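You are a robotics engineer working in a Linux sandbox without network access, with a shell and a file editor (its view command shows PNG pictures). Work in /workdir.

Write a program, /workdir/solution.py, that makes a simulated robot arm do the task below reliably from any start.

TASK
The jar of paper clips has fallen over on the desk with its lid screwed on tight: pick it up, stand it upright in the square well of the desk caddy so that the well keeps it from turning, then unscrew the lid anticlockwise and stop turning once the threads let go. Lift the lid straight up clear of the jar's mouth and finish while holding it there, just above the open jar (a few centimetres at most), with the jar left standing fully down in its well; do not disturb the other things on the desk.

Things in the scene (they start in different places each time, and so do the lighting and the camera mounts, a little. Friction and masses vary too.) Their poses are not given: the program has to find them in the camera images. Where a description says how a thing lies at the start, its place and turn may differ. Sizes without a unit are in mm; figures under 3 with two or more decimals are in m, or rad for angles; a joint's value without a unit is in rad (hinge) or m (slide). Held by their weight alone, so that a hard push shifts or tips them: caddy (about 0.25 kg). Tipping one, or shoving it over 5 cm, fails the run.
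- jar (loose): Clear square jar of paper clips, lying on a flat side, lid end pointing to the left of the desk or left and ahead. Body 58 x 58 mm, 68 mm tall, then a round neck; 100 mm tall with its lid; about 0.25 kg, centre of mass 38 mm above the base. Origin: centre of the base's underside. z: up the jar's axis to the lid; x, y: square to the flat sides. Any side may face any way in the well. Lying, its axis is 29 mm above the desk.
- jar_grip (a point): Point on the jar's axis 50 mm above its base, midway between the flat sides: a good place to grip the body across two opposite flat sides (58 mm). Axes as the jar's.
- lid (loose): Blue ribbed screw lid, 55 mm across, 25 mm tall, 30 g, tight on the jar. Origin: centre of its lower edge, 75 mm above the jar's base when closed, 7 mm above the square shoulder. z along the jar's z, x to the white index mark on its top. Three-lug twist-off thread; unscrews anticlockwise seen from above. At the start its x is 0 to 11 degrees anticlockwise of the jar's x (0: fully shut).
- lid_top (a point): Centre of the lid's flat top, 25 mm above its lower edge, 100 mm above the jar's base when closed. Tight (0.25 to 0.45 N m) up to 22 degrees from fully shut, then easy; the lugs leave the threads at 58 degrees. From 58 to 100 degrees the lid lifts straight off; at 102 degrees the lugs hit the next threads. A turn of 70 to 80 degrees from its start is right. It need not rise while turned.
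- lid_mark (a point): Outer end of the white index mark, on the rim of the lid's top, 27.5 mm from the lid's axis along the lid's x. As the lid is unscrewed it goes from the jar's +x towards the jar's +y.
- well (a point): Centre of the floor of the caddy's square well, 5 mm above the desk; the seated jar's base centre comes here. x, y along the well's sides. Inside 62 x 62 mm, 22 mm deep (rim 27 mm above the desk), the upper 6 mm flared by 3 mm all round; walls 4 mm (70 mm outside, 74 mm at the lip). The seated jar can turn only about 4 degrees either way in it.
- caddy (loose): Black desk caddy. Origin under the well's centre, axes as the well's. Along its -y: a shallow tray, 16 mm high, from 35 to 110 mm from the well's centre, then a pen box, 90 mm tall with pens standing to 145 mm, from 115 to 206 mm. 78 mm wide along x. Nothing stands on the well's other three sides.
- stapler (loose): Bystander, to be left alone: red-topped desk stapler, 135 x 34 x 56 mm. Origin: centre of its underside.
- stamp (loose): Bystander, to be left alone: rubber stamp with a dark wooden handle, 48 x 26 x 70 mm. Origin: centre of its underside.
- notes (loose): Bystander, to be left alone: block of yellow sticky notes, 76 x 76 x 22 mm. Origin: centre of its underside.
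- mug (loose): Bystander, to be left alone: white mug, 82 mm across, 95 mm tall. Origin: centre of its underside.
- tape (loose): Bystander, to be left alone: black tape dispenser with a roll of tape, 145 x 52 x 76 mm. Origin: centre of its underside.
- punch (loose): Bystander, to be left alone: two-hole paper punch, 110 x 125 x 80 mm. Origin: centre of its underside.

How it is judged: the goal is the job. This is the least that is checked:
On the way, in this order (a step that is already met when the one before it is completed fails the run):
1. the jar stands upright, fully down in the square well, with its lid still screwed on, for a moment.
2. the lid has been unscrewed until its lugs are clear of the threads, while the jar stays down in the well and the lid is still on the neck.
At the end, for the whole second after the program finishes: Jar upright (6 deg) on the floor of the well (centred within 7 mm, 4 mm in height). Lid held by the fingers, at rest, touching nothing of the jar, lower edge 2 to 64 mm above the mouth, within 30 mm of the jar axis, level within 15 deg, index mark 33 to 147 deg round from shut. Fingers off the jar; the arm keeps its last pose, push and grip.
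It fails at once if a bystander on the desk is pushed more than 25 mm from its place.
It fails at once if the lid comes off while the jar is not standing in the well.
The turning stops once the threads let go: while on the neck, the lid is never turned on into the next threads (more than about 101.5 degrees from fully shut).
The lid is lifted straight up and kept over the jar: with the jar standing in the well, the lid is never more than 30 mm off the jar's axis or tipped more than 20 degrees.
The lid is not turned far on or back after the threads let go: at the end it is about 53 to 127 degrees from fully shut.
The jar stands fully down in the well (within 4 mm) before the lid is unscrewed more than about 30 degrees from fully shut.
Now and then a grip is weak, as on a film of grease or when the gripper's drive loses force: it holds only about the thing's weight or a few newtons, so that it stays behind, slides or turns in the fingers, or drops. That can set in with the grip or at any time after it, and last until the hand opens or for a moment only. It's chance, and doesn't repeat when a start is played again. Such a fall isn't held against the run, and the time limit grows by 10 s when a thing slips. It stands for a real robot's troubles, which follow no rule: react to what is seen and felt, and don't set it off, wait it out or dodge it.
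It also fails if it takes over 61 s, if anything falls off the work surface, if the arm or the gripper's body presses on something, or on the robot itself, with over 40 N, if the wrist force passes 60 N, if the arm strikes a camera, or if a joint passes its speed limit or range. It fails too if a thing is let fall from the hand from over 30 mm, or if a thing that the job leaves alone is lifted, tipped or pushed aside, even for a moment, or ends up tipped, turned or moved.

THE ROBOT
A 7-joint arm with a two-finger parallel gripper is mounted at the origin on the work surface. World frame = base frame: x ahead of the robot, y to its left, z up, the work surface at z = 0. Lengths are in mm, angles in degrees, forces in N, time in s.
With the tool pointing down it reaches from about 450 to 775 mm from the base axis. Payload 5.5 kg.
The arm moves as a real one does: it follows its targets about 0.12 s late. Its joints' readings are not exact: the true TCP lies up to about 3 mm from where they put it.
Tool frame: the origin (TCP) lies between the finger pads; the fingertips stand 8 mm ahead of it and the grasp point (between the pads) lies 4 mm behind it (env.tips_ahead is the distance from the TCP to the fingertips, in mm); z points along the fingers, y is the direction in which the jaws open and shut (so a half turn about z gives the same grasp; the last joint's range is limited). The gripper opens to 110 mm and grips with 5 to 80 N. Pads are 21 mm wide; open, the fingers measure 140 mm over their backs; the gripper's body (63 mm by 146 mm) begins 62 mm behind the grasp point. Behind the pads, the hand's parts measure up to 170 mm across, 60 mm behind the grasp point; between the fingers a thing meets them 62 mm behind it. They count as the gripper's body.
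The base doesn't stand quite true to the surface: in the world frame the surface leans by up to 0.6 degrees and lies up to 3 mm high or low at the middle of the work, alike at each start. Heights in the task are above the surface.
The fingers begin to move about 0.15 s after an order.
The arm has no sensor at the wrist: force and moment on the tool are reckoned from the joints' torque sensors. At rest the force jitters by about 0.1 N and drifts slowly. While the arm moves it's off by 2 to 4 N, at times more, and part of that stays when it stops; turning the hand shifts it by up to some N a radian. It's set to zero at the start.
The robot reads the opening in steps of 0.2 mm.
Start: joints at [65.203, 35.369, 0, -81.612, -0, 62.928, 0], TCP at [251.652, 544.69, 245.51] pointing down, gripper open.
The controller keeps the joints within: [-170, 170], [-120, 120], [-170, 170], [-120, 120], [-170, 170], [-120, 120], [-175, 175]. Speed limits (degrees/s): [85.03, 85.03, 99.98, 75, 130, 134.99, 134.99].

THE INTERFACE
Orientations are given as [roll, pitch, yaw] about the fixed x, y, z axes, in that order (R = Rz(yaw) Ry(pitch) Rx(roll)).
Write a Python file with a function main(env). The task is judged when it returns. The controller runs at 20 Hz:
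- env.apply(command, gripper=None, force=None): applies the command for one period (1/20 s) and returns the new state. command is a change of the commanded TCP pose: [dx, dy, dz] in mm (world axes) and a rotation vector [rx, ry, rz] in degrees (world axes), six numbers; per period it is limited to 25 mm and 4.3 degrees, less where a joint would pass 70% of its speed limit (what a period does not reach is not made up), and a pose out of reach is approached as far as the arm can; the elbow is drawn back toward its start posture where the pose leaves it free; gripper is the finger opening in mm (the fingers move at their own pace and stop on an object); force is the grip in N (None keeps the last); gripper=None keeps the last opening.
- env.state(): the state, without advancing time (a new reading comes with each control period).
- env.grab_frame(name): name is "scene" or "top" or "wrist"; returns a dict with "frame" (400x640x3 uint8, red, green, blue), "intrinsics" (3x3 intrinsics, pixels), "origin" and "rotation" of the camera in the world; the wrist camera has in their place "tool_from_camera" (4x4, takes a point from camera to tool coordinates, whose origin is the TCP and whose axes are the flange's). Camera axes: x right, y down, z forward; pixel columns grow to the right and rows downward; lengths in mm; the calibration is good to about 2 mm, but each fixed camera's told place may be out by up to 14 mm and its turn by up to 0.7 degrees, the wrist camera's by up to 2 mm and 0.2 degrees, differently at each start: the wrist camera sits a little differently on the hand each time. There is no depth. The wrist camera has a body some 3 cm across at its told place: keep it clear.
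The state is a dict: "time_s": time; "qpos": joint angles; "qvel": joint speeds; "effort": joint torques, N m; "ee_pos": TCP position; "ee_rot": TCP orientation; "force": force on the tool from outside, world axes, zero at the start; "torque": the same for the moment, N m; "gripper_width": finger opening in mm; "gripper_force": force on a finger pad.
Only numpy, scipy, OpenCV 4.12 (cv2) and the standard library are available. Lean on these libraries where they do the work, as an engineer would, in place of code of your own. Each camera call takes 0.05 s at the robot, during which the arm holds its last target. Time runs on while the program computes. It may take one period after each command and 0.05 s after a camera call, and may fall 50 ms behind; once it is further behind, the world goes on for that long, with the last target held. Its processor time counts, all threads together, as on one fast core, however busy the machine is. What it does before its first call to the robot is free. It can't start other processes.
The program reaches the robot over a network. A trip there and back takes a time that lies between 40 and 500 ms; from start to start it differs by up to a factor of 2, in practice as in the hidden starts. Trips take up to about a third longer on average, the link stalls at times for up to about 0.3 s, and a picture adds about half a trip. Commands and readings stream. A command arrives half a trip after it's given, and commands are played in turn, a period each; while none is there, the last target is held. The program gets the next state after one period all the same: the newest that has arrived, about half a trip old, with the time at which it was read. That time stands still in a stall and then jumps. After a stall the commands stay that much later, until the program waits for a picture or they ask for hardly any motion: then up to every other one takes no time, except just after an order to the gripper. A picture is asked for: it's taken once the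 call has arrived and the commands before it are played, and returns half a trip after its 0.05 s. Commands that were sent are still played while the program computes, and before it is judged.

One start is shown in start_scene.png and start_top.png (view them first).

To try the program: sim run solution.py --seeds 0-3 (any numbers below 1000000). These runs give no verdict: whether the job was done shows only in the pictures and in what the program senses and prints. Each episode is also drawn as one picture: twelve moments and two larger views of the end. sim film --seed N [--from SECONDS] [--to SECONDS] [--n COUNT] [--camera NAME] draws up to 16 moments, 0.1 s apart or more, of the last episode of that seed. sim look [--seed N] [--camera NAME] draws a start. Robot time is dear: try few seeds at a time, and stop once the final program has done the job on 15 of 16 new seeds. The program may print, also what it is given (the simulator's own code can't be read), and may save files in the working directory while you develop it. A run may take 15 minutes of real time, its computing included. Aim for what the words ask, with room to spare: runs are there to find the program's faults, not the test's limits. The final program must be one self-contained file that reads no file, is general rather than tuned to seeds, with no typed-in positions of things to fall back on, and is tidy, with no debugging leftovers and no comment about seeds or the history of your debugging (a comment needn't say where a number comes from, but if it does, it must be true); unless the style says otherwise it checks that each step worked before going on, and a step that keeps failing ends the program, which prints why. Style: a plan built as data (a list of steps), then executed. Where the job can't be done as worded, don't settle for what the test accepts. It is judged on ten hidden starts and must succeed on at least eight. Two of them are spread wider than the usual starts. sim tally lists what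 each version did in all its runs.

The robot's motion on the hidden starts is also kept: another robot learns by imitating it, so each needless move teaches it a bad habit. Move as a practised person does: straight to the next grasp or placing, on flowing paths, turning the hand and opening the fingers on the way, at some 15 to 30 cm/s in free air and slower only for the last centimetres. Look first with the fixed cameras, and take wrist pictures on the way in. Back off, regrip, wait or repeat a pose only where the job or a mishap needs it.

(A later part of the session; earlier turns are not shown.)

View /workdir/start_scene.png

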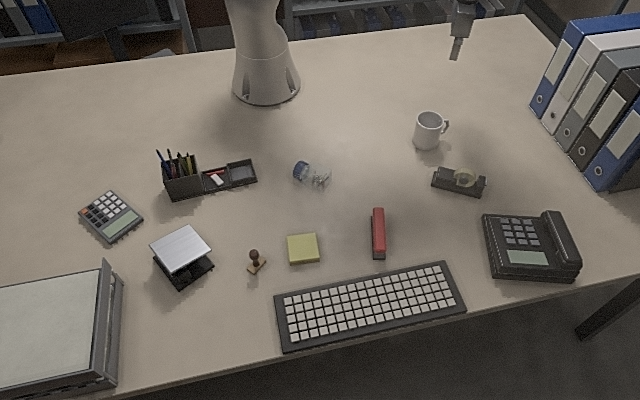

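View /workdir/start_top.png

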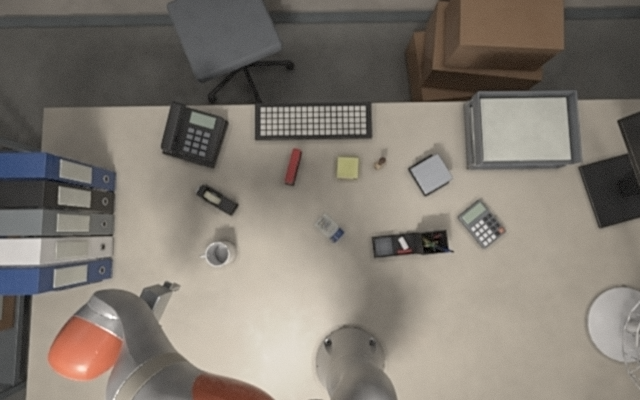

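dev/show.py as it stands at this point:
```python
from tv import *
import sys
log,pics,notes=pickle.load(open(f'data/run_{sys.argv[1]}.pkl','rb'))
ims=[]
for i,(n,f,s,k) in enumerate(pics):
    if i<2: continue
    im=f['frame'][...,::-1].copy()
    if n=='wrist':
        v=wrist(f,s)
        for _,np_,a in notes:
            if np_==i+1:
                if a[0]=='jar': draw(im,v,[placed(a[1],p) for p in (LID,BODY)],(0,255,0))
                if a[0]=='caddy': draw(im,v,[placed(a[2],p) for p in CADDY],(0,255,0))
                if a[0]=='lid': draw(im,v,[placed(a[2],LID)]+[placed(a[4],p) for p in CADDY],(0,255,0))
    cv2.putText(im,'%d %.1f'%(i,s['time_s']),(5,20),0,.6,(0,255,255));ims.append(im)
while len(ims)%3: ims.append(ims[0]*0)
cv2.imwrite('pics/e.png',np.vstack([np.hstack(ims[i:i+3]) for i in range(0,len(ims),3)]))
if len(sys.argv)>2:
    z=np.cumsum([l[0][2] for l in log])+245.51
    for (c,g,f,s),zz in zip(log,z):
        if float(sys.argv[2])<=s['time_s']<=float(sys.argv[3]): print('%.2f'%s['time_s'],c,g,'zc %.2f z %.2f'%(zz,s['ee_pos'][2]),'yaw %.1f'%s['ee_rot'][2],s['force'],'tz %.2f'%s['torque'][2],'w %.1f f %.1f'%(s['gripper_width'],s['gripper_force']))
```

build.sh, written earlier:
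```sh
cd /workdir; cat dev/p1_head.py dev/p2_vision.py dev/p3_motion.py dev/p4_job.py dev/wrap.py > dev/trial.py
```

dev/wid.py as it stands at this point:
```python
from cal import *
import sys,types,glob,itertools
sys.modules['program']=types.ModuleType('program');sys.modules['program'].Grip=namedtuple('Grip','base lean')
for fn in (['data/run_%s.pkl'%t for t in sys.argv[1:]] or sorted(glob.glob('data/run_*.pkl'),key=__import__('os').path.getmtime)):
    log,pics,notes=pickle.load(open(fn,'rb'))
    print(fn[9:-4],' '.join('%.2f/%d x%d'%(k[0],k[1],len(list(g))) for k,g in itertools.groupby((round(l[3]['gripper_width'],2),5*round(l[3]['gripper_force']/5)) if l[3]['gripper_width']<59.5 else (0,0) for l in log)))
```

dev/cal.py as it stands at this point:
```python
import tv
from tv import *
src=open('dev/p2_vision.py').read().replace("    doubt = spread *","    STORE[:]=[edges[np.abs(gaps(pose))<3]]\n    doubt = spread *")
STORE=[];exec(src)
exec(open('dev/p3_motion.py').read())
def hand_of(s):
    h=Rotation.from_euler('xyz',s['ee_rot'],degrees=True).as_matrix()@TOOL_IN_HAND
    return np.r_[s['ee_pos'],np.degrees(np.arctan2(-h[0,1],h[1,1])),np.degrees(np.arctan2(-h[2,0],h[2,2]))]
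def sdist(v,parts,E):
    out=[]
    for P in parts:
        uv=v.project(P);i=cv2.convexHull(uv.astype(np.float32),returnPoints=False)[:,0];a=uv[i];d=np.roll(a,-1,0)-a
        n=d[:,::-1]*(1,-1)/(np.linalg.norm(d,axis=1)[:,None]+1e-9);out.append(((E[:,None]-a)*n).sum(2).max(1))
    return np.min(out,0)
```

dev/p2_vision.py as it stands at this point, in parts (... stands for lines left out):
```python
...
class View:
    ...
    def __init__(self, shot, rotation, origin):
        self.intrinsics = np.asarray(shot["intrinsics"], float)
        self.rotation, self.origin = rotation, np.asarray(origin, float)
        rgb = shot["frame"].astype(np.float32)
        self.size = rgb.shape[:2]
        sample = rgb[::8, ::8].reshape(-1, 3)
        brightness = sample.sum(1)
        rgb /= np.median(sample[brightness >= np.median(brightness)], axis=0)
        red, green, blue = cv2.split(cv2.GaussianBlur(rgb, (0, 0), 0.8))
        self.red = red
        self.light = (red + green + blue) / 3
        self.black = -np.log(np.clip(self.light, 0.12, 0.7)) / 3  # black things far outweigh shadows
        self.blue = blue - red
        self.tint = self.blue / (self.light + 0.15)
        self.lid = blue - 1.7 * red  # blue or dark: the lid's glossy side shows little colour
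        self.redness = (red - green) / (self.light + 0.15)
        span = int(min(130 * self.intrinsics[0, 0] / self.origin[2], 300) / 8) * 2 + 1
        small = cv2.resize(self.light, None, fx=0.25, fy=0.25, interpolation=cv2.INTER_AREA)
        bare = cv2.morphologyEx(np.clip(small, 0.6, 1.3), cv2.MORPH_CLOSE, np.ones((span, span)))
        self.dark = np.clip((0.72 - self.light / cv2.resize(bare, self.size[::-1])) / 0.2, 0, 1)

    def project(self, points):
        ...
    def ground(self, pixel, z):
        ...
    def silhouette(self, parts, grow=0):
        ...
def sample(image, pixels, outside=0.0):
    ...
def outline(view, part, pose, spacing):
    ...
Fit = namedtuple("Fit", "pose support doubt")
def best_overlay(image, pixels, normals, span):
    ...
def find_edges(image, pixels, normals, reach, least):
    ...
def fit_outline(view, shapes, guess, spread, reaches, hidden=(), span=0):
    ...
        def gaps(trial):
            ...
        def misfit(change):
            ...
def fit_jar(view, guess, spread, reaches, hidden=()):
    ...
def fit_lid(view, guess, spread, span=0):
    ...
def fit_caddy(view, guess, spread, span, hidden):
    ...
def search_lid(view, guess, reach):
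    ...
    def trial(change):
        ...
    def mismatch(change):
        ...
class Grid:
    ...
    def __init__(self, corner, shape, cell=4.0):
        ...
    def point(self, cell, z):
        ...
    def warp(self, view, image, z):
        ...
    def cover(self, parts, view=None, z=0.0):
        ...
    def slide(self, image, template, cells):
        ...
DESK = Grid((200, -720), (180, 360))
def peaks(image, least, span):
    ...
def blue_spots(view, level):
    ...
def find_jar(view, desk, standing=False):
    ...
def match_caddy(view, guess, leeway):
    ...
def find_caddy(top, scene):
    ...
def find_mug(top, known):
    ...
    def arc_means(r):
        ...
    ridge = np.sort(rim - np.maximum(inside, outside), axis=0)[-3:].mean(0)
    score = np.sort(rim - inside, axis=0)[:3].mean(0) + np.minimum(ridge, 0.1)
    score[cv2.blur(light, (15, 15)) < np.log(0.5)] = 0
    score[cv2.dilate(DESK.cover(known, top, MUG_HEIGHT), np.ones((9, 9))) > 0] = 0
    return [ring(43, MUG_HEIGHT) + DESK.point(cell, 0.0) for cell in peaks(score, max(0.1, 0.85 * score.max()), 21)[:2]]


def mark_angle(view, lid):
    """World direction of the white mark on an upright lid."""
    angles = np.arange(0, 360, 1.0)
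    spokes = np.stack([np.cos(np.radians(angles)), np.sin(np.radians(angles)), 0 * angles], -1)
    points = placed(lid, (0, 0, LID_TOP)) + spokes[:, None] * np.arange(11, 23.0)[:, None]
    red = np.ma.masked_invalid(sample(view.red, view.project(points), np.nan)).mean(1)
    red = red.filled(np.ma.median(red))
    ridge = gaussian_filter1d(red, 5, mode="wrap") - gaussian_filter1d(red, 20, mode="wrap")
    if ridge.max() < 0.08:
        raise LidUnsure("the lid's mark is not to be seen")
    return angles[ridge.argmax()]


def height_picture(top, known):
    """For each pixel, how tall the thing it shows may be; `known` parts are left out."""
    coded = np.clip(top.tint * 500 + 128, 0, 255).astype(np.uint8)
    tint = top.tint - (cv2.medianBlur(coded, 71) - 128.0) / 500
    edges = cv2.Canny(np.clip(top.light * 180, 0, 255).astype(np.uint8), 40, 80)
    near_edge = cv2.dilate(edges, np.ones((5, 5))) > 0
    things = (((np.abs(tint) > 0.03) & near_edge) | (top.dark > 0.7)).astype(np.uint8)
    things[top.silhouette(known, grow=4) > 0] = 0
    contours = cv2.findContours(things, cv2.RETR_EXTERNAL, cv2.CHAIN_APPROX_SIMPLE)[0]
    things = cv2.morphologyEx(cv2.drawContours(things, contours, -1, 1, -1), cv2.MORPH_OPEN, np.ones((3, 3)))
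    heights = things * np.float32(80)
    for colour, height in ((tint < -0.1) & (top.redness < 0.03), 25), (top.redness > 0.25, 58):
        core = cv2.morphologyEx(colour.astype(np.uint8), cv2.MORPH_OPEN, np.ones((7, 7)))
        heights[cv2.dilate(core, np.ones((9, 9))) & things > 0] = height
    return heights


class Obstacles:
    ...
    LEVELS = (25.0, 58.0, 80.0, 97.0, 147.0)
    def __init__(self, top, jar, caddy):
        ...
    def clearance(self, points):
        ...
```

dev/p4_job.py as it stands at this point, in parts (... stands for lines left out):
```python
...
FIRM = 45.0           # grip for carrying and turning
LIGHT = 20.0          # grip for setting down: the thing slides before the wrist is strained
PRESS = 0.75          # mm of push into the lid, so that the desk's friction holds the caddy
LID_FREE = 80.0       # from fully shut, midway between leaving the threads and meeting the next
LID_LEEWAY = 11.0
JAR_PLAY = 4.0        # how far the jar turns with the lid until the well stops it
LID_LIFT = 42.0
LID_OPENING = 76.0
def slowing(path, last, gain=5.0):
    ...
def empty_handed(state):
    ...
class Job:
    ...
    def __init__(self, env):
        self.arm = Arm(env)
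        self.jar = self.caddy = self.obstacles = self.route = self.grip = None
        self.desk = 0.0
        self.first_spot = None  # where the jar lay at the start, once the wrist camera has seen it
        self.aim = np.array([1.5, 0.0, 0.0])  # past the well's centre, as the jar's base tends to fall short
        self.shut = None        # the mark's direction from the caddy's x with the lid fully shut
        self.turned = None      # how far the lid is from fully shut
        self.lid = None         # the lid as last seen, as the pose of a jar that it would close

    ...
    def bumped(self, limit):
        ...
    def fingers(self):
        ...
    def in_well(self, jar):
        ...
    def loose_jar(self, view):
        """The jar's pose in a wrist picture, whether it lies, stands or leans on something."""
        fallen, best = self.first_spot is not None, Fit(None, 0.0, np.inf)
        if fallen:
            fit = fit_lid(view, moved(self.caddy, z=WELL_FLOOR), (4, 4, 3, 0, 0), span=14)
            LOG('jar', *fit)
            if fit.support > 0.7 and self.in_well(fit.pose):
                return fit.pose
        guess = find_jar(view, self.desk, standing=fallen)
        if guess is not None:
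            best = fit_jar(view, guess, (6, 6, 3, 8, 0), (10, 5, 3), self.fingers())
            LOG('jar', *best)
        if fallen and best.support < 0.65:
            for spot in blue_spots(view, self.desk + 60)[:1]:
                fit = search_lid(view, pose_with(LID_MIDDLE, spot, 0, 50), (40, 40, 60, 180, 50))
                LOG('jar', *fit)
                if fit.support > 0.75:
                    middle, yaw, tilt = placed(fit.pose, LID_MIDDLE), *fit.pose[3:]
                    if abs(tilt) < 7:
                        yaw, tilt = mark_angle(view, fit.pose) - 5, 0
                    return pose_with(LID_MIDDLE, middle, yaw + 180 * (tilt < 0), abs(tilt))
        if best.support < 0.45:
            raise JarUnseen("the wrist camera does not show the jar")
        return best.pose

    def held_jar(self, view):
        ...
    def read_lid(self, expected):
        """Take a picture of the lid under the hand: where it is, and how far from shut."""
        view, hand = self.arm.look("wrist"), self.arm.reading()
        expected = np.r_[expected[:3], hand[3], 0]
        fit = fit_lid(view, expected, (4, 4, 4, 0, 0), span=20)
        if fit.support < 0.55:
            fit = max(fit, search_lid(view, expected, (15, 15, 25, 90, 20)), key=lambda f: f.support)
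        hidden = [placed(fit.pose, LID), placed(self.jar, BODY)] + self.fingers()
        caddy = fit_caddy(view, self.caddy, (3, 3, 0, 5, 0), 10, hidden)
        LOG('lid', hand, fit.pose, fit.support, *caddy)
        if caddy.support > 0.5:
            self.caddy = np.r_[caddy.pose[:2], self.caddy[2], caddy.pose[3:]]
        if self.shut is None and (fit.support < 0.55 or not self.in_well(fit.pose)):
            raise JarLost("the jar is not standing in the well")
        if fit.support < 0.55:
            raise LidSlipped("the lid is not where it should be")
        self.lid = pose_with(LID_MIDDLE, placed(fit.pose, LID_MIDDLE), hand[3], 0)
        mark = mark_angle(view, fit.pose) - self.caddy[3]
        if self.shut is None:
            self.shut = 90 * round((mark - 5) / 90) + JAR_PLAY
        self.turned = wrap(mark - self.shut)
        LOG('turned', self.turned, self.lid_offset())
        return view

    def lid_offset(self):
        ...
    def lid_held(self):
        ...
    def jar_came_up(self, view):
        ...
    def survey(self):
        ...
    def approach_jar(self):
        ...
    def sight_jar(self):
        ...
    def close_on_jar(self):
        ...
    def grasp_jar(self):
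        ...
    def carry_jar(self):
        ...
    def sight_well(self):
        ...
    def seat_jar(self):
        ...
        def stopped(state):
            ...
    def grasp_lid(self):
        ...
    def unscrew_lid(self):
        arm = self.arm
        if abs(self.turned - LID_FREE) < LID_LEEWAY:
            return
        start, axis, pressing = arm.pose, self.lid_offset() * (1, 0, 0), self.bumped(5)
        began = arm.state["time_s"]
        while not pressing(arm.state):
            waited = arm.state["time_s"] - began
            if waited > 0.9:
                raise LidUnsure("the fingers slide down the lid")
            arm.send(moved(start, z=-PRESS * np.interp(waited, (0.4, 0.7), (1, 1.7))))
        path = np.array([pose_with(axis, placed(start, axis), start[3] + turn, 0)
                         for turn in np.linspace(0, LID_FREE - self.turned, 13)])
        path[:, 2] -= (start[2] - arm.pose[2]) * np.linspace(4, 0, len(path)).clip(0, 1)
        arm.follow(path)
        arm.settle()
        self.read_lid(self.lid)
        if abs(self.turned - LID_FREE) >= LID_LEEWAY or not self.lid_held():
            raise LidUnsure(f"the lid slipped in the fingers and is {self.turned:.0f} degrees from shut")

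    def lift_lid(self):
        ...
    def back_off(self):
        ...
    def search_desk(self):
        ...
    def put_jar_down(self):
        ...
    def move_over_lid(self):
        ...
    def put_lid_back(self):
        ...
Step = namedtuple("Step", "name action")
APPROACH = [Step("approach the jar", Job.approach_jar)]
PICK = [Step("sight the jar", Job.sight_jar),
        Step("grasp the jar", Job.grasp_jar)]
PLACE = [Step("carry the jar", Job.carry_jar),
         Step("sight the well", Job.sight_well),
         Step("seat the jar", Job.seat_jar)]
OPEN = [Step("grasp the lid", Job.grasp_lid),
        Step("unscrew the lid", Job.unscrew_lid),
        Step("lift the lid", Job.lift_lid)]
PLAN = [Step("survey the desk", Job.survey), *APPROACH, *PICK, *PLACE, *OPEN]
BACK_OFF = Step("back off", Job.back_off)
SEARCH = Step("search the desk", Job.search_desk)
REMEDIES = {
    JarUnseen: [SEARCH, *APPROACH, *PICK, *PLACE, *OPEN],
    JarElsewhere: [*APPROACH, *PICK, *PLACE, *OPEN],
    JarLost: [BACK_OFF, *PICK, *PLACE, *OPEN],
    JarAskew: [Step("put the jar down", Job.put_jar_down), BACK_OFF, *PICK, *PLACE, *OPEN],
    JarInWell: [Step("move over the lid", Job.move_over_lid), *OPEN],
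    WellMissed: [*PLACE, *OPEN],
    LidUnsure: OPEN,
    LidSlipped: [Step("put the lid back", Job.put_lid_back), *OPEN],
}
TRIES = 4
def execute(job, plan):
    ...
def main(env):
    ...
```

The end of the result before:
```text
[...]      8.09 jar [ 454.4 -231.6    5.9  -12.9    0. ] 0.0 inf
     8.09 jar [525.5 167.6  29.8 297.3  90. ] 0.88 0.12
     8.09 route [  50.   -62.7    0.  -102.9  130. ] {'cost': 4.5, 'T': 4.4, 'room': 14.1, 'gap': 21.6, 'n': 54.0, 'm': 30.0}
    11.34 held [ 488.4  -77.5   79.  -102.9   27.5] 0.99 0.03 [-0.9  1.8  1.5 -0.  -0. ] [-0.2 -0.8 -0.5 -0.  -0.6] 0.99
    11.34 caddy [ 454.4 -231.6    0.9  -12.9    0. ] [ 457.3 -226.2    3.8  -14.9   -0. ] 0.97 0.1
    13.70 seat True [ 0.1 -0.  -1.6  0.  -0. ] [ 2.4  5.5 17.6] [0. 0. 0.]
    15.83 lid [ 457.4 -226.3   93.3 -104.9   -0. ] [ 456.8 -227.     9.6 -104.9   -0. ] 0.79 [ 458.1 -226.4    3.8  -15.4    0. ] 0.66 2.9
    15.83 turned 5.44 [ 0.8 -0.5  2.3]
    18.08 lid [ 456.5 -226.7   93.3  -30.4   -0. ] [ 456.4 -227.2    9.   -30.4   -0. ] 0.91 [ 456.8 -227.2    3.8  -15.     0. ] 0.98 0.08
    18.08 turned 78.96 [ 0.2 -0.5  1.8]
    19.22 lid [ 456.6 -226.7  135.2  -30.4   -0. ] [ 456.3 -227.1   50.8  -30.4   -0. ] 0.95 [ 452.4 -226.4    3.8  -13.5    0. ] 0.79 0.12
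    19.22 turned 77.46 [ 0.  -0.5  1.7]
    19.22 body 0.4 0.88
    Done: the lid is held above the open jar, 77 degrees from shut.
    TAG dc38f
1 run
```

```bash
cd /workdir; python3 dev/show.py 1568f; cat dev/tp.py
```

View /workdir/pics/e.png

```text
from tv import *
exec(open('dev/p3_motion.py').read())
class E:
    def state(s): return dict(qpos=np.array([65.203,35.369,0,-81.612,0,62.928,0]),ee_pos=np.array([251.652,544.69,245.51]),ee_rot=[180,.092,-114.798])
arm=Arm(E())
def tr(j,c,ob):
    t=time.time()
    try: r=best_route(arm,candidate_routes(j,c),j,c,ob,True);return np.array(r),{k:round(float(v),1) for k,v in DEBUG.items()},'%.2f'%(time.time()-t)
    except Setback as e: return 'NONE',
for k in range(12):
    d=pickle.load(open(f'data/start{k}.pkl','rb'));top,sc=fixed(d['top']),fixed(d['scene'])
    c=find_caddy(top,sc);j=fit_jar(top,find_jar(top,0),(8,8,.01,10,.01),(3,2))[0];ob=Obstacles(top,j,c)
    print(k,j,*tr(j,c,ob))
class Free:
    def clearance(s,p): return p[...,0]*0+100
for r in (450,480,520,600,680):
  for rel in (0,90,130,160,170,180,190,200,230):
    j=pose_with(JAR_GRIP,np.array([r*np.cos(.4),r*np.sin(.4),29]),23+rel,90)
    print(r,rel,*tr(j,np.array([480,-100,0,5,0.]),Free()))
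```

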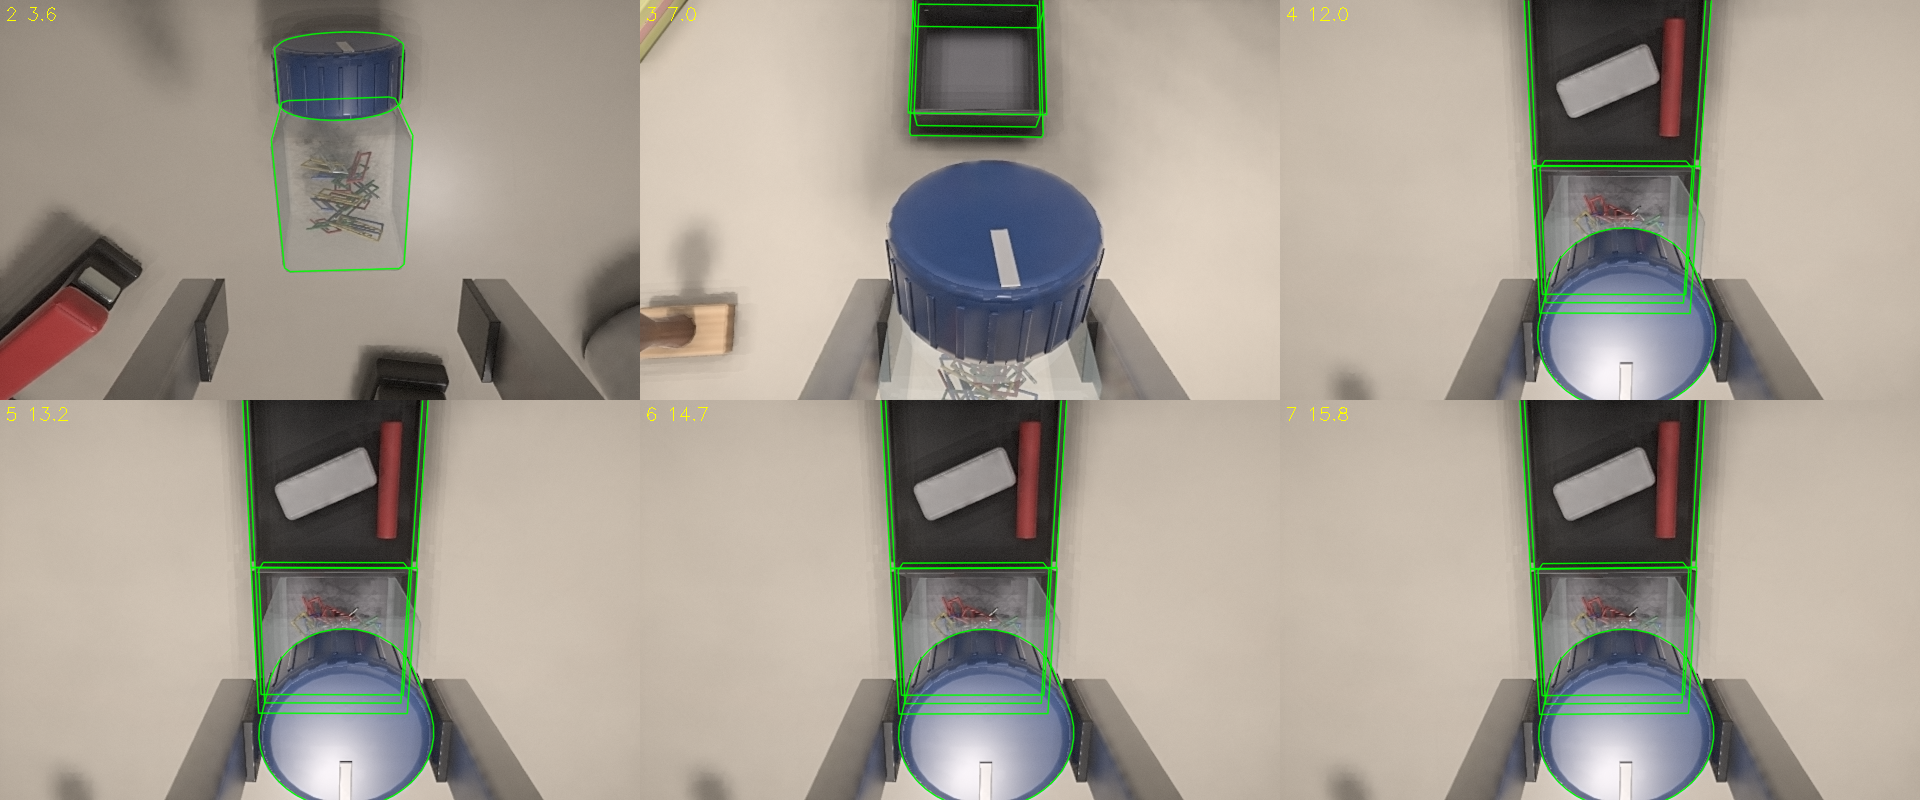

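```bash
cd /workdir; cat > dev/mk.py <<'E'
from cal import *
import sys,types,glob,itertools
sys.modules['program']=types.ModuleType('program');sys.modules['program'].Grip=namedtuple('Grip','base lean')
def prof(v,lid,img):
    a=np.radians(np.arange(360.));sp=np.stack([np.cos(a),np.sin(a),0*a],-1)
    pts=placed(lid,(0,0,LID_TOP))+sp[:,None]*np.arange(11,23.)[:,None]
    r=np.ma.masked_invalid(sample(img,v.project(pts),np.nan)).mean(1);return r.filled(np.ma.median(r))
def ridge(p): return gaussian_filter1d(p,5,mode='wrap')-gaussian_filter1d(p,20,mode='wrap')
def rep(r):
    k=r.argmax();o=np.abs(wrap(np.arange(360)-k))>25;return '%3d %.3f/%.3f'%(k,r[k],r[o].max())
for fn in sorted(glob.glob('data/run_*.pkl')):
    log,pics,notes=pickle.load(open(fn,'rb'))
    if '4ed0' in fn: continue
    for _,n,a in notes:
        if a[0]!='lid': continue
        v=wrist(*pics[n-1][1:3]);lid=a[2]
        e=np.hypot(cv2.Sobel(v.red,-1,1,0),cv2.Sobel(v.red,-1,0,1))/8
        print(fn[9:-4],'red',rep(ridge(prof(v,lid,v.red))),'| tint',rep(ridge(prof(v,lid,-v.tint))),'| edge',rep(ridge(gaussian_filter1d(prof(v,lid,e),5,mode='wrap'))),'| fine',rep(ridge(prof(v,lid,v.red-cv2.medianBlur(np.uint8(np.clip(v.red*128,0,255)),41)/np.float32(128)))))
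E
python3 dev/mk.py
```

```text
1568f red  91 0.063/0.051 | tint  91 0.030/0.005 | edge  86 0.010/0.001 | fine  93 0.023/0.015
1568f red  90 0.064/0.050 | tint  91 0.029/0.005 | edge  89 0.008/0.001 | fine  92 0.021/0.015
1568f red  91 0.063/0.051 | tint  91 0.030/0.005 | edge  88 0.009/0.001 | fine  92 0.021/0.015
1568f red  91 0.060/0.052 | tint  91 0.030/0.005 | edge  88 0.010/0.001 | fine  93 0.021/0.015
1d63 red  14 0.270/0.009 | tint  14 0.184/0.011 | edge   7 0.018/0.000 | fine  14 0.272/0.007
1d63 red  96 0.272/0.007 | tint  95 0.181/0.044 | edge  88 0.017/0.000 | fine  96 0.274/0.006
1d63 red  96 0.304/0.010 | tint  95 0.195/0.052 | edge  88 0.018/0.000 | fine  96 0.305/0.005
2a81 red  81 0.234/0.033 | tint  80 0.161/0.016 | edge  75 0.015/0.001 | fine  81 0.216/0.006
2a81 red  81 0.232/0.033 | tint  80 0.160/0.017 | edge  76 0.015/0.001 | fine  80 0.213/0.008
2a81 red 163 0.339/0.031 | tint 163 0.288/0.045 | edge 168 0.019/0.001 | fine 163 0.332/0.006
2a81 red 163 0.341/0.031 | tint 163 0.291/0.047 | edge 169 0.020/0.002 | fine 163 0.336/0.006
2b19 red  85 0.261/0.012 | tint  84 0.207/0.006 | edge  78 0.017/0.001 | fine  85 0.247/0.004
2b19 red 164 0.370/0.021 | tint 164 0.279/0.041 | edge 171 0.021/0.002 | fine 164 0.368/0.010
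2b19 red 164 0.377/0.019 | tint 164 0.283/0.038 | edge 172 0.022/0.002 | fine 164 0.372/0.009
403c red  89 0.179/0.025 | tint  90 0.088/0.008 | edge  97 0.012/0.001 | fine  90 0.156/0.007
403c red 168 0.234/0.007 | tint 169 0.196/0.030 | edge 176 0.014/0.000 | fine 168 0.228/0.005
403c red 169 0.243/0.009 | tint 169 0.205/0.033 | edge 177 0.015/0.000 | fine 169 0.237/0.005
5354 red  74 0.308/0.033 | tint  74 0.231/0.018 | edge  67 0.018/0.001 | fine  74 0.304/0.009
5354 red 154 0.328/0.026 | tint 154 0.254/0.020 | edge 146 0.021/0.001 | fine 154 0.328/0.005
5354 red 155 0.333/0.026 | tint 156 0.256/0.021 | edge 147 0.021/0.001 | fine 155 0.332/0.005
548a red  11 0.329/0.008 | tint  11 0.264/0.008 | edge   4 0.020/0.000 | fine  11 0.325/0.004
548a red  12 0.322/0.007 | tint  12 0.260/0.009 | edge   7 0.018/0.000 | fine  12 0.320/0.005
548a red  94 0.167/0.012 | tint  94 0.169/0.040 | edge  88 0.010/0.002 | fine  94 0.167/0.007
548a red  94 0.172/0.011 | tint  94 0.170/0.039 | edge  99 0.010/0.002 | fine  94 0.172/0.006
56b2 red  86 0.356/0.035 | tint  87 0.263/0.031 | edge  80 0.021/0.002 | fine  86 0.357/0.007
56b2 red 166 0.312/0.028 | tint 166 0.267/0.010 | edge 172 0.018/0.002 | fine 166 0.303/0.011
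56b2 red 166 0.320/0.028 | tint 167 0.263/0.011 | edge 160 0.019/0.002 | fine 166 0.310/0.010
6440f red  94 0.158/0.014 | tint  94 0.163/0.034 | edge  87 0.009/0.000 | fine  94 0.155/0.008
6440f red 178 0.098/0.050 | tint 177 0.066/0.007 | edge 174 0.008/0.001 | fine 176 0.059/0.019
6440f red 178 0.095/0.055 | tint 177 0.065/0.007 | edge 175 0.008/0.001 | fine 176 0.053/0.021
7336f red  87 0.330/0.039 | tint  87 0.241/0.015 | edge  80 0.019/0.002 | fine  87 0.323/0.006
7336f red 165 0.270/0.025 | tint 166 0.185/0.014 | edge 173 0.017/0.001 | fine 166 0.264/0.010
7336f red 166 0.274/0.024 | tint 167 0.186/0.013 | edge 174 0.017/0.001 | fine 166 0.268/0.008
741d red  77 0.261/0.032 | tint  77 0.185/0.015 | edge  70 0.016/0.001 | fine  77 0.257/0.010
741d red  77 0.253/0.038 | tint  77 0.180/0.014 | edge  72 0.016/0.001 | fine  77 0.248/0.012
741d red 158 0.287/0.027 | tint 158 0.226/0.020 | edge 163 0.017/0.001 | fine 158 0.285/0.007
741d red 158 0.292/0.027 | tint 158 0.230/0.020 | edge 163 0.018/0.001 | fine 158 0.288/0.007
815d red  93 0.298/0.034 | tint  92 0.246/0.027 | edge 100 0.020/0.001 | fine  93 0.298/0.006
815d red 172 0.282/0.021 | tint 172 0.238/0.013 | edge 164 0.018/0.001 | fine 172 0.278/0.006
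815d red 172 0.288/0.018 | tint 173 0.240/0.012 | edge 165 0.018/0.001 | fine 172 0.283/0.004
8cd6 red  92 0.357/0.009 | tint  92 0.249/0.012 | edge  86 0.021/0.000 | fine  92 0.357/0.004
8cd6 red 174 0.192/0.010 | tint 174 0.182/0.031 | edge 168 0.011/0.001 | fine 174 0.187/0.005
8cd6 red 174 0.196/0.010 | tint 174 0.172/0.035 | edge 168 0.011/0.001 | fine 174 0.190/0.007
8cd6f red  92 0.361/0.008 | tint  92 0.247/0.012 | edge  86 0.021/0.000 | fine  92 0.343/0.003
8cd6f red 174 0.194/0.012 | tint 174 0.180/0.025 | edge 169 0.012/0.001 | fine 174 0.174/0.005
8cd6f red 174 0.209/0.018 | tint 175 0.179/0.044 | edge 179 0.016/0.006 | fine 175 0.202/0.014
8cd6f red 175 0.217/0.032 | tint 174 0.195/0.011 | edge 180 0.017/0.003 | fine 175 0.207/0.010
8cd6f red 174 0.189/0.010 | tint 174 0.170/0.033 | edge 168 0.011/0.001 | fine 174 0.184/0.005
8cd6f red 174 0.183/0.010 | tint 174 0.162/0.034 | edge 168 0.010/0.001 | fine 174 0.179/0.006
dc38f red  84 0.192/0.008 | tint  84 0.164/0.011 | edge  78 0.012/0.000 | fine  84 0.192/0.005
dc38f red 158 0.312/0.004 | tint 158 0.264/0.007 | edge 152 0.019/0.000 | fine 158 0.309/0.002
dc38f red 158 0.321/0.003 | tint 158 0.265/0.005 | edge 152 0.019/0.000 | fine 158 0.318/0.003
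```

```bash
cd /workdir; python3 - <<'E'
s=open('dev/p2_vision.py').read()
a=s.index("def mark_angle");b=s.index("def height_picture")
s=s[:a]+'''def mark_angle(view, lid):
    """World direction of the white mark on an upright lid, or None if it doesn't stand out."""
    angles = np.arange(0, 360, 1.0)
    spokes = np.stack([np.cos(np.radians(angles)), np.sin(np.radians(angles)), 0 * angles], -1)
    points = placed(lid, (0, 0, LID_TOP)) + spokes[:, None] * np.arange(11, 23.0)[:, None]
    tint = np.ma.masked_invalid(sample(view.tint, view.project(points), np.nan)).mean(1)
    tint = tint.filled(np.ma.median(tint))
    dip = gaussian_filter1d(tint, 20, mode="wrap") - gaussian_filter1d(tint, 5, mode="wrap")
    angle = angles[dip.argmax()]
    return angle if dip.max() > max(0.012, 2 * dip[np.abs(wrap(angles - angle)) > 25].max()) else None


'''+s[b:]
s=s.replace("        self.red = red\n","")
open('dev/p2_vision.py','w').write(s)
s=open('dev/p4_job.py').read()
s=s.replace("""        self.turned = None      # how far the lid is from fully shut
""","""        self.turned = 2.0       # how far the lid is from fully shut, less the jar's play in the well
        self.seated = False     # whether the jar has been seen standing free in the well
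""")
s=s.replace("""                    if abs(tilt) < 7:
                        yaw, tilt = mark_angle(view, fit.pose) - 5, 0
""","""                    if abs(tilt) < 7:
                        yaw, tilt = (mark_angle(view, fit.pose) or yaw) - 5, 0
""")
s=s.replace("if self.shut is None and (fit.support","if not self.seated and (fit.support")
s=s.replace("""        mark = mark_angle(view, fit.pose) - self.caddy[3]
        if self.shut is None:
            self.shut = 90 * round((mark - 5) / 90) + JAR_PLAY
        self.turned = wrap(mark - self.shut)
        LOG('turned', self.turned, self.lid_offset())
""","""        self.seated, mark = True, mark_angle(view, fit.pose)
        if mark is not None:  # where glare hides the mark, the lid is taken to have turned with the hand
            mark -= self.caddy[3]
            if self.shut is None:
                self.shut = 90 * round((mark - self.turned - JAR_PLAY) / 90) + JAR_PLAY
            self.turned = wrap(mark - self.shut)
        LOG('turned', self.turned, self.lid_offset(), mark)
""")
s=s.replace("""        arm.follow(path)
        arm.settle()
        self.read_lid(self.lid)
""","""        arm.follow(path)
        arm.settle()
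        self.turned = LID_FREE
        self.read_lid(self.lid)
""")
open('dev/p4_job.py','w').write(s)
E
sh dev/build.sh; python3 dev/tp.py
```

```text
Traceback (most recent call last):
  File "/workdir/dev/tp.py", line 5, in <module>
    arm=Arm(E())
  File "<string>", line 63, in __init__
  File "<string>", line 77, in adopt_reading
KeyError: 'time_s'
```

```bash
cd /workdir; sed -i 's/return dict(qpos/return dict(time_s=0,qpos/' dev/tp.py; python3 dev/tp.py | cut -c1-170
```

```text
0 [512.1 219.9  29.  162.1  90. ] [  70.   162.1    0.  -108.   130. ] {'cost': 9.9, 'T': 8.5, 'room': 8.3, 'gap': 20.5, 'n': 54.0, 'm': 10.0} 0.07
1 [457.1 344.8  29.  183.5  90. ] [ 70.  183.5   0.  -87.4 210. ] {'cost': 14.6, 'T': 8.9, 'room': 7.2, 'gap': 14.2, 'n': 108.0, 'm': 8.0} 0.11
2 [410.8 179.1  29.  313.9  90. ] [ 50.  -46.1   0.  -88.  130. ] {'cost': 6.2, 'T': 5.9, 'room': 19.5, 'gap': 19.7, 'n': 54.0, 'm': 26.0} 0.08
3 [532.2  29.9  29.  111.   90. ] [  45.   111.     0.  -170.5  130. ] {'cost': 10.0, 'T': 8.7, 'room': 16.6, 'gap': 18.6, 'n': 54.0, 'm': 21.0} 0.09
4 [517.  142.3  29.  292.   90. ] [ 50.  -68.    0.  -94.1 130. ] {'cost': 6.7, 'T': 6.5, 'room': 9.3, 'gap': 20.7, 'n': 54.0, 'm': 32.0} 0.09
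5 [427.4 191.2  29.   46.8  90. ] [  50.    46.8    0.  -168.1  130. ] {'cost': 8.6, 'T': 7.4, 'room': 18.2, 'gap': 18.7, 'n': 54.0, 'm': 18.0} 0.08
6 [430.1 375.3  29.  287.9  90. ] [ 50.  -72.1   0.  -98.2 130. ] {'cost': 6.3, 'T': 6.0, 'room': 18.1, 'gap': 19.9, 'n': 54.0, 'm': 23.0} 0.08
7 [454.6 142.7  29.   60.5  90. ] [ 45.   60.5   0.  -99.4 130. ] {'cost': 7.3, 'T': 6.9, 'room': 13.6, 'gap': 19.8, 'n': 54.0, 'm': 30.0} 0.08
8 [499.2 310.9  29.    9.6  90. ] [ 55.    9.6   0.  -96.1 130. ] {'cost': 7.3, 'T': 6.9, 'room': 18.3, 'gap': 19.9, 'n': 54.0, 'm': 12.0} 0.07
9 [548.2 148.3  29.  317.6  90. ] [  75.   -42.4    0.  -104.4  130. ] {'cost': 8.2, 'T': 6.5, 'room': 25.9, 'gap': 21.4, 'n': 54.0, 'm': 18.0} 0.07
10 [583.   96.2  29.  309.1  90. ] [ 60.  -50.9   0.  -96.4 130. ] {'cost': 7.6, 'T': 7.0, 'room': 17.1, 'gap': 20.2, 'n': 54.0, 'm': 18.0} 0.08
11 [653.7 226.7  29.  152.9  90. ] [ 50.  152.9   0.  -86.8 130. ] {'cost': 8.5, 'T': 8.2, 'room': 18.4, 'gap': 19.7, 'n': 54.0, 'm': 28.0} 0.08
450 0 [ 40.  23.   0. -85. 210.] {'cost': 42.3, 'T': 6.6, 'room': 8.0, 'gap': 10.0, 'n': 54.0, 'm': 30.0} 0.06
450 90 [ 35. 113.   0. -85. 210.] {'cost': 43.5, 'T': 7.3, 'room': 7.5, 'gap': 10.0, 'n': 54.0, 'm': 22.0} 0.06
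450 130 [ 40.  153.  -54.8 -85.  210. ] {'cost': 47.0, 'T': 8.9, 'room': 6.9, 'gap': 10.0, 'n': 108.0, 'm': 23.0} 0.10
450 160 [ 40.  183.  -82.1 -85.  210. ] {'cost': 47.6, 'T': 9.5, 'room': 6.8, 'gap': 10.0, 'n': 216.0, 'm': 55.0} 0.20
450 170 [  50.  -167.   108.9  -85.   130. ] {'cost': 47.4, 'T': 9.6, 'room': 7.0, 'gap': 10.0, 'n': 216.0, 'm': 55.0} 0.20
450 180 [  50.  -157.    99.9  -85.   130. ] {'cost': 47.2, 'T': 9.4, 'room': 7.0, 'gap': 10.0, 'n': 216.0, 'm': 55.0} 0.19
450 190 [  50. -147.   91.  -85.  130.] {'cost': 46.9, 'T': 9.1, 'room': 7.0, 'gap': 10.0, 'n': 216.0, 'm': 32.0} 0.19
450 200 [  50. -137.   82.  -85.  130.] {'cost': 46.7, 'T': 8.9, 'room': 6.9, 'gap': 10.0, 'n': 216.0, 'm': 32.0} 0.19
450 230 [  50.  -107.    54.6  -85.   130. ] {'cost': 46.0, 'T': 8.1, 'room': 6.9, 'gap': 10.0, 'n': 108.0, 'm': 32.0} 0.11
480 0 [ 45.  23.   0. -85. 210.] {'cost': 42.1, 'T': 6.7, 'room': 8.3, 'gap': 10.0, 'n': 54.0, 'm': 32.0} 0.06
480 90 [ 35. 113.   0. -85. 210.] {'cost': 43.3, 'T': 7.3, 'room': 8.0, 'gap': 10.0, 'n': 54.0, 'm': 24.0} 0.06
480 130 [ 40.  153.  -54.5 -85.  210. ] {'cost': 46.7, 'T': 8.9, 'room': 7.5, 'gap': 10.0, 'n': 108.0, 'm': 25.0} 0.10
480 160 [ 40. 183. -82. -85. 210.] {'cost': 47.3, 'T': 9.4, 'room': 7.5, 'gap': 10.0, 'n': 216.0, 'm': 57.0} 0.20
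480 170 [  50. -167.  109.  -85.  130.] {'cost': 46.8, 'T': 9.5, 'room': 9.5, 'gap': 10.0, 'n': 216.0, 'm': 56.0} 0.20
480 180 [  50.  -157.    99.9  -85.   130. ] {'cost': 46.5, 'T': 9.3, 'room': 9.5, 'gap': 10.0, 'n': 216.0, 'm': 56.0} 0.20
480 190 [  50.  -147.    90.9  -85.   130. ] {'cost': 46.3, 'T': 9.0, 'room': 9.4, 'gap': 10.0, 'n': 216.0, 'm': 32.0} 0.19
480 200 [  50.  -137.    81.9  -85.   130. ] {'cost': 46.0, 'T': 8.8, 'room': 9.4, 'gap': 10.0, 'n': 216.0, 'm': 32.0} 0.19
480 230 [  50.  -107.    54.4  -85.   130. ] {'cost': 45.3, 'T': 8.1, 'room': 9.4, 'gap': 10.0, 'n': 108.0, 'm': 36.0} 0.11
520 0 [ 45.  23.   0. -85. 130.] {'cost': 42.1, 'T': 6.8, 'room': 8.8, 'gap': 10.0, 'n': 54.0, 'm': 32.0} 0.06
520 90 [ 40. 113.   0. -85. 210.] {'cost': 43.2, 'T': 7.4, 'room': 8.0, 'gap': 10.0, 'n': 54.0, 'm': 26.0} 0.06
520 130 [ 50. 153.   0. -85. 130.] {'cost': 45.8, 'T': 8.6, 'room': 4.3, 'gap': 10.0, 'n': 108.0, 'm': 51.0} 0.11
520 160 [  70. -177.    0.  -85.  130.] {'cost': 46.8, 'T': 8.3, 'room': 4.0, 'gap': 10.0, 'n': 216.0, 'm': 31.0} 0.18
520 170 [  75. -167.    0.  -85.  130.] {'cost': 45.6, 'T': 8.2, 'room': 6.7, 'gap': 10.0, 'n': 216.0, 'm': 63.0} 0.20
520 180 [  75. -157.    0.  -85.  130.] {'cost': 45.5, 'T': 8.0, 'room': 6.5, 'gap': 10.0, 'n': 216.0, 'm': 63.0} 0.19
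520 190 [  75. -147.    0.  -85.  130.] {'cost': 45.2, 'T': 7.8, 'room': 6.7, 'gap': 10.0, 'n': 216.0, 'm': 36.0} 0.19
520 200 [  75. -137.    0.  -85.  130.] {'cost': 44.8, 'T': 7.6, 'room': 7.3, 'gap': 10.0, 'n': 216.0, 'm': 36.0} 0.19
520 230 [  65. -107.    0.  -85.  130.] {'cost': 43.2, 'T': 7.1, 'room': 7.8, 'gap': 10.0, 'n': 108.0, 'm': 58.0} 0.11
600 0 [ 55.  23.   0. -85. 130.] {'cost': 42.6, 'T': 7.3, 'room': 9.8, 'gap': 10.0, 'n': 54.0, 'm': 24.0} 0.06
600 90 [ 40. 113.   0. -85. 130.] {'cost': 42.9, 'T': 7.4, 'room': 8.9, 'gap': 10.0, 'n': 54.0, 'm': 31.0} 0.06
600 130 [ 40. 153.   0. -85. 130.] {'cost': 43.8, 'T': 8.2, 'room': 8.4, 'gap': 10.0, 'n': 108.0, 'm': 58.0} 0.11
600 160 [  50. -177.    0.  -85.  130.] {'cost': 45.0, 'T': 8.2, 'room': 5.0, 'gap': 10.0, 'n': 216.0, 'm': 65.0} 0.20
600 170 [  60. -167.    0.  -85.  130.] {'cost': 43.6, 'T': 8.1, 'room': 9.6, 'gap': 10.0, 'n': 216.0, 'm': 96.0} 0.21
600 180 [  60. -157.    0.  -85.  130.] {'cost': 43.7, 'T': 8.2, 'room': 9.2, 'gap': 10.0, 'n': 216.0, 'm': 95.0} 0.20
600 190 [  65. -147.    0.  -85.  130.] {'cost': 43.6, 'T': 7.9, 'room': 10.1, 'gap': 10.0, 'n': 216.0, 'm': 64.0} 0.19
600 200 [  65. -137.    0.  -85.  130.] {'cost': 43.4, 'T': 7.7, 'room': 10.1, 'gap': 10.0, 'n': 216.0, 'm': 54.0} 0.19
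600 230 [  50. -107.    0.  -85.  130.] {'cost': 42.1, 'T': 6.9, 'room': 9.7, 'gap': 10.0, 'n': 108.0, 'm': 64.0} 0.11
680 0 [ 65.  23.   0. -85. 130.] {'cost': 43.8, 'T': 8.0, 'room': 10.1, 'gap': 10.0, 'n': 54.0, 'm': 12.0} 0.06
680 90 [ 45. 113.   0. -85. 130.] {'cost': 42.9, 'T': 7.7, 'room': 9.7, 'gap': 10.0, 'n': 54.0, 'm': 32.0} 0.06
680 130 [ 45. 153.   0. -85. 130.] {'cost': 43.6, 'T': 8.3, 'room': 9.0, 'gap': 10.0, 'n': 108.0, 'm': 61.0} 0.11
680 160 [ 45. 183.   0. -85. 130.] {'cost': 44.6, 'T': 9.1, 'room': 8.5, 'gap': 10.0, 'n': 216.0, 'm': 67.0} 0.19
680 170 [  50. -167.    0.  -85.  130.] {'cost': 43.3, 'T': 8.0, 'room': 9.7, 'gap': 10.0, 'n': 216.0, 'm': 91.0} 0.21
680 180 [  55. -157.    0.  -85.  130.] {'cost': 43.3, 'T': 8.0, 'room': 9.8, 'gap': 10.0, 'n': 216.0, 'm': 121.0} 0.23
680 190 [  60. -147.    0.  -85.  130.] {'cost': 43.2, 'T': 7.8, 'room': 9.9, 'gap': 10.0, 'n': 216.0, 'm': 82.0} 0.21
680 200 [  60. -137.    0.  -85.  130.] {'cost': 43.1, 'T': 7.6, 'room': 9.9, 'gap': 10.0, 'n': 216.0, 'm': 64.0} 0.20
680 230 [  50. -107.    0.  -85.  130.] {'cost': 42.1, 'T': 6.9, 'room': 9.7, 'gap': 10.0, 'n': 108.0, 'm': 64.0} 0.11
```

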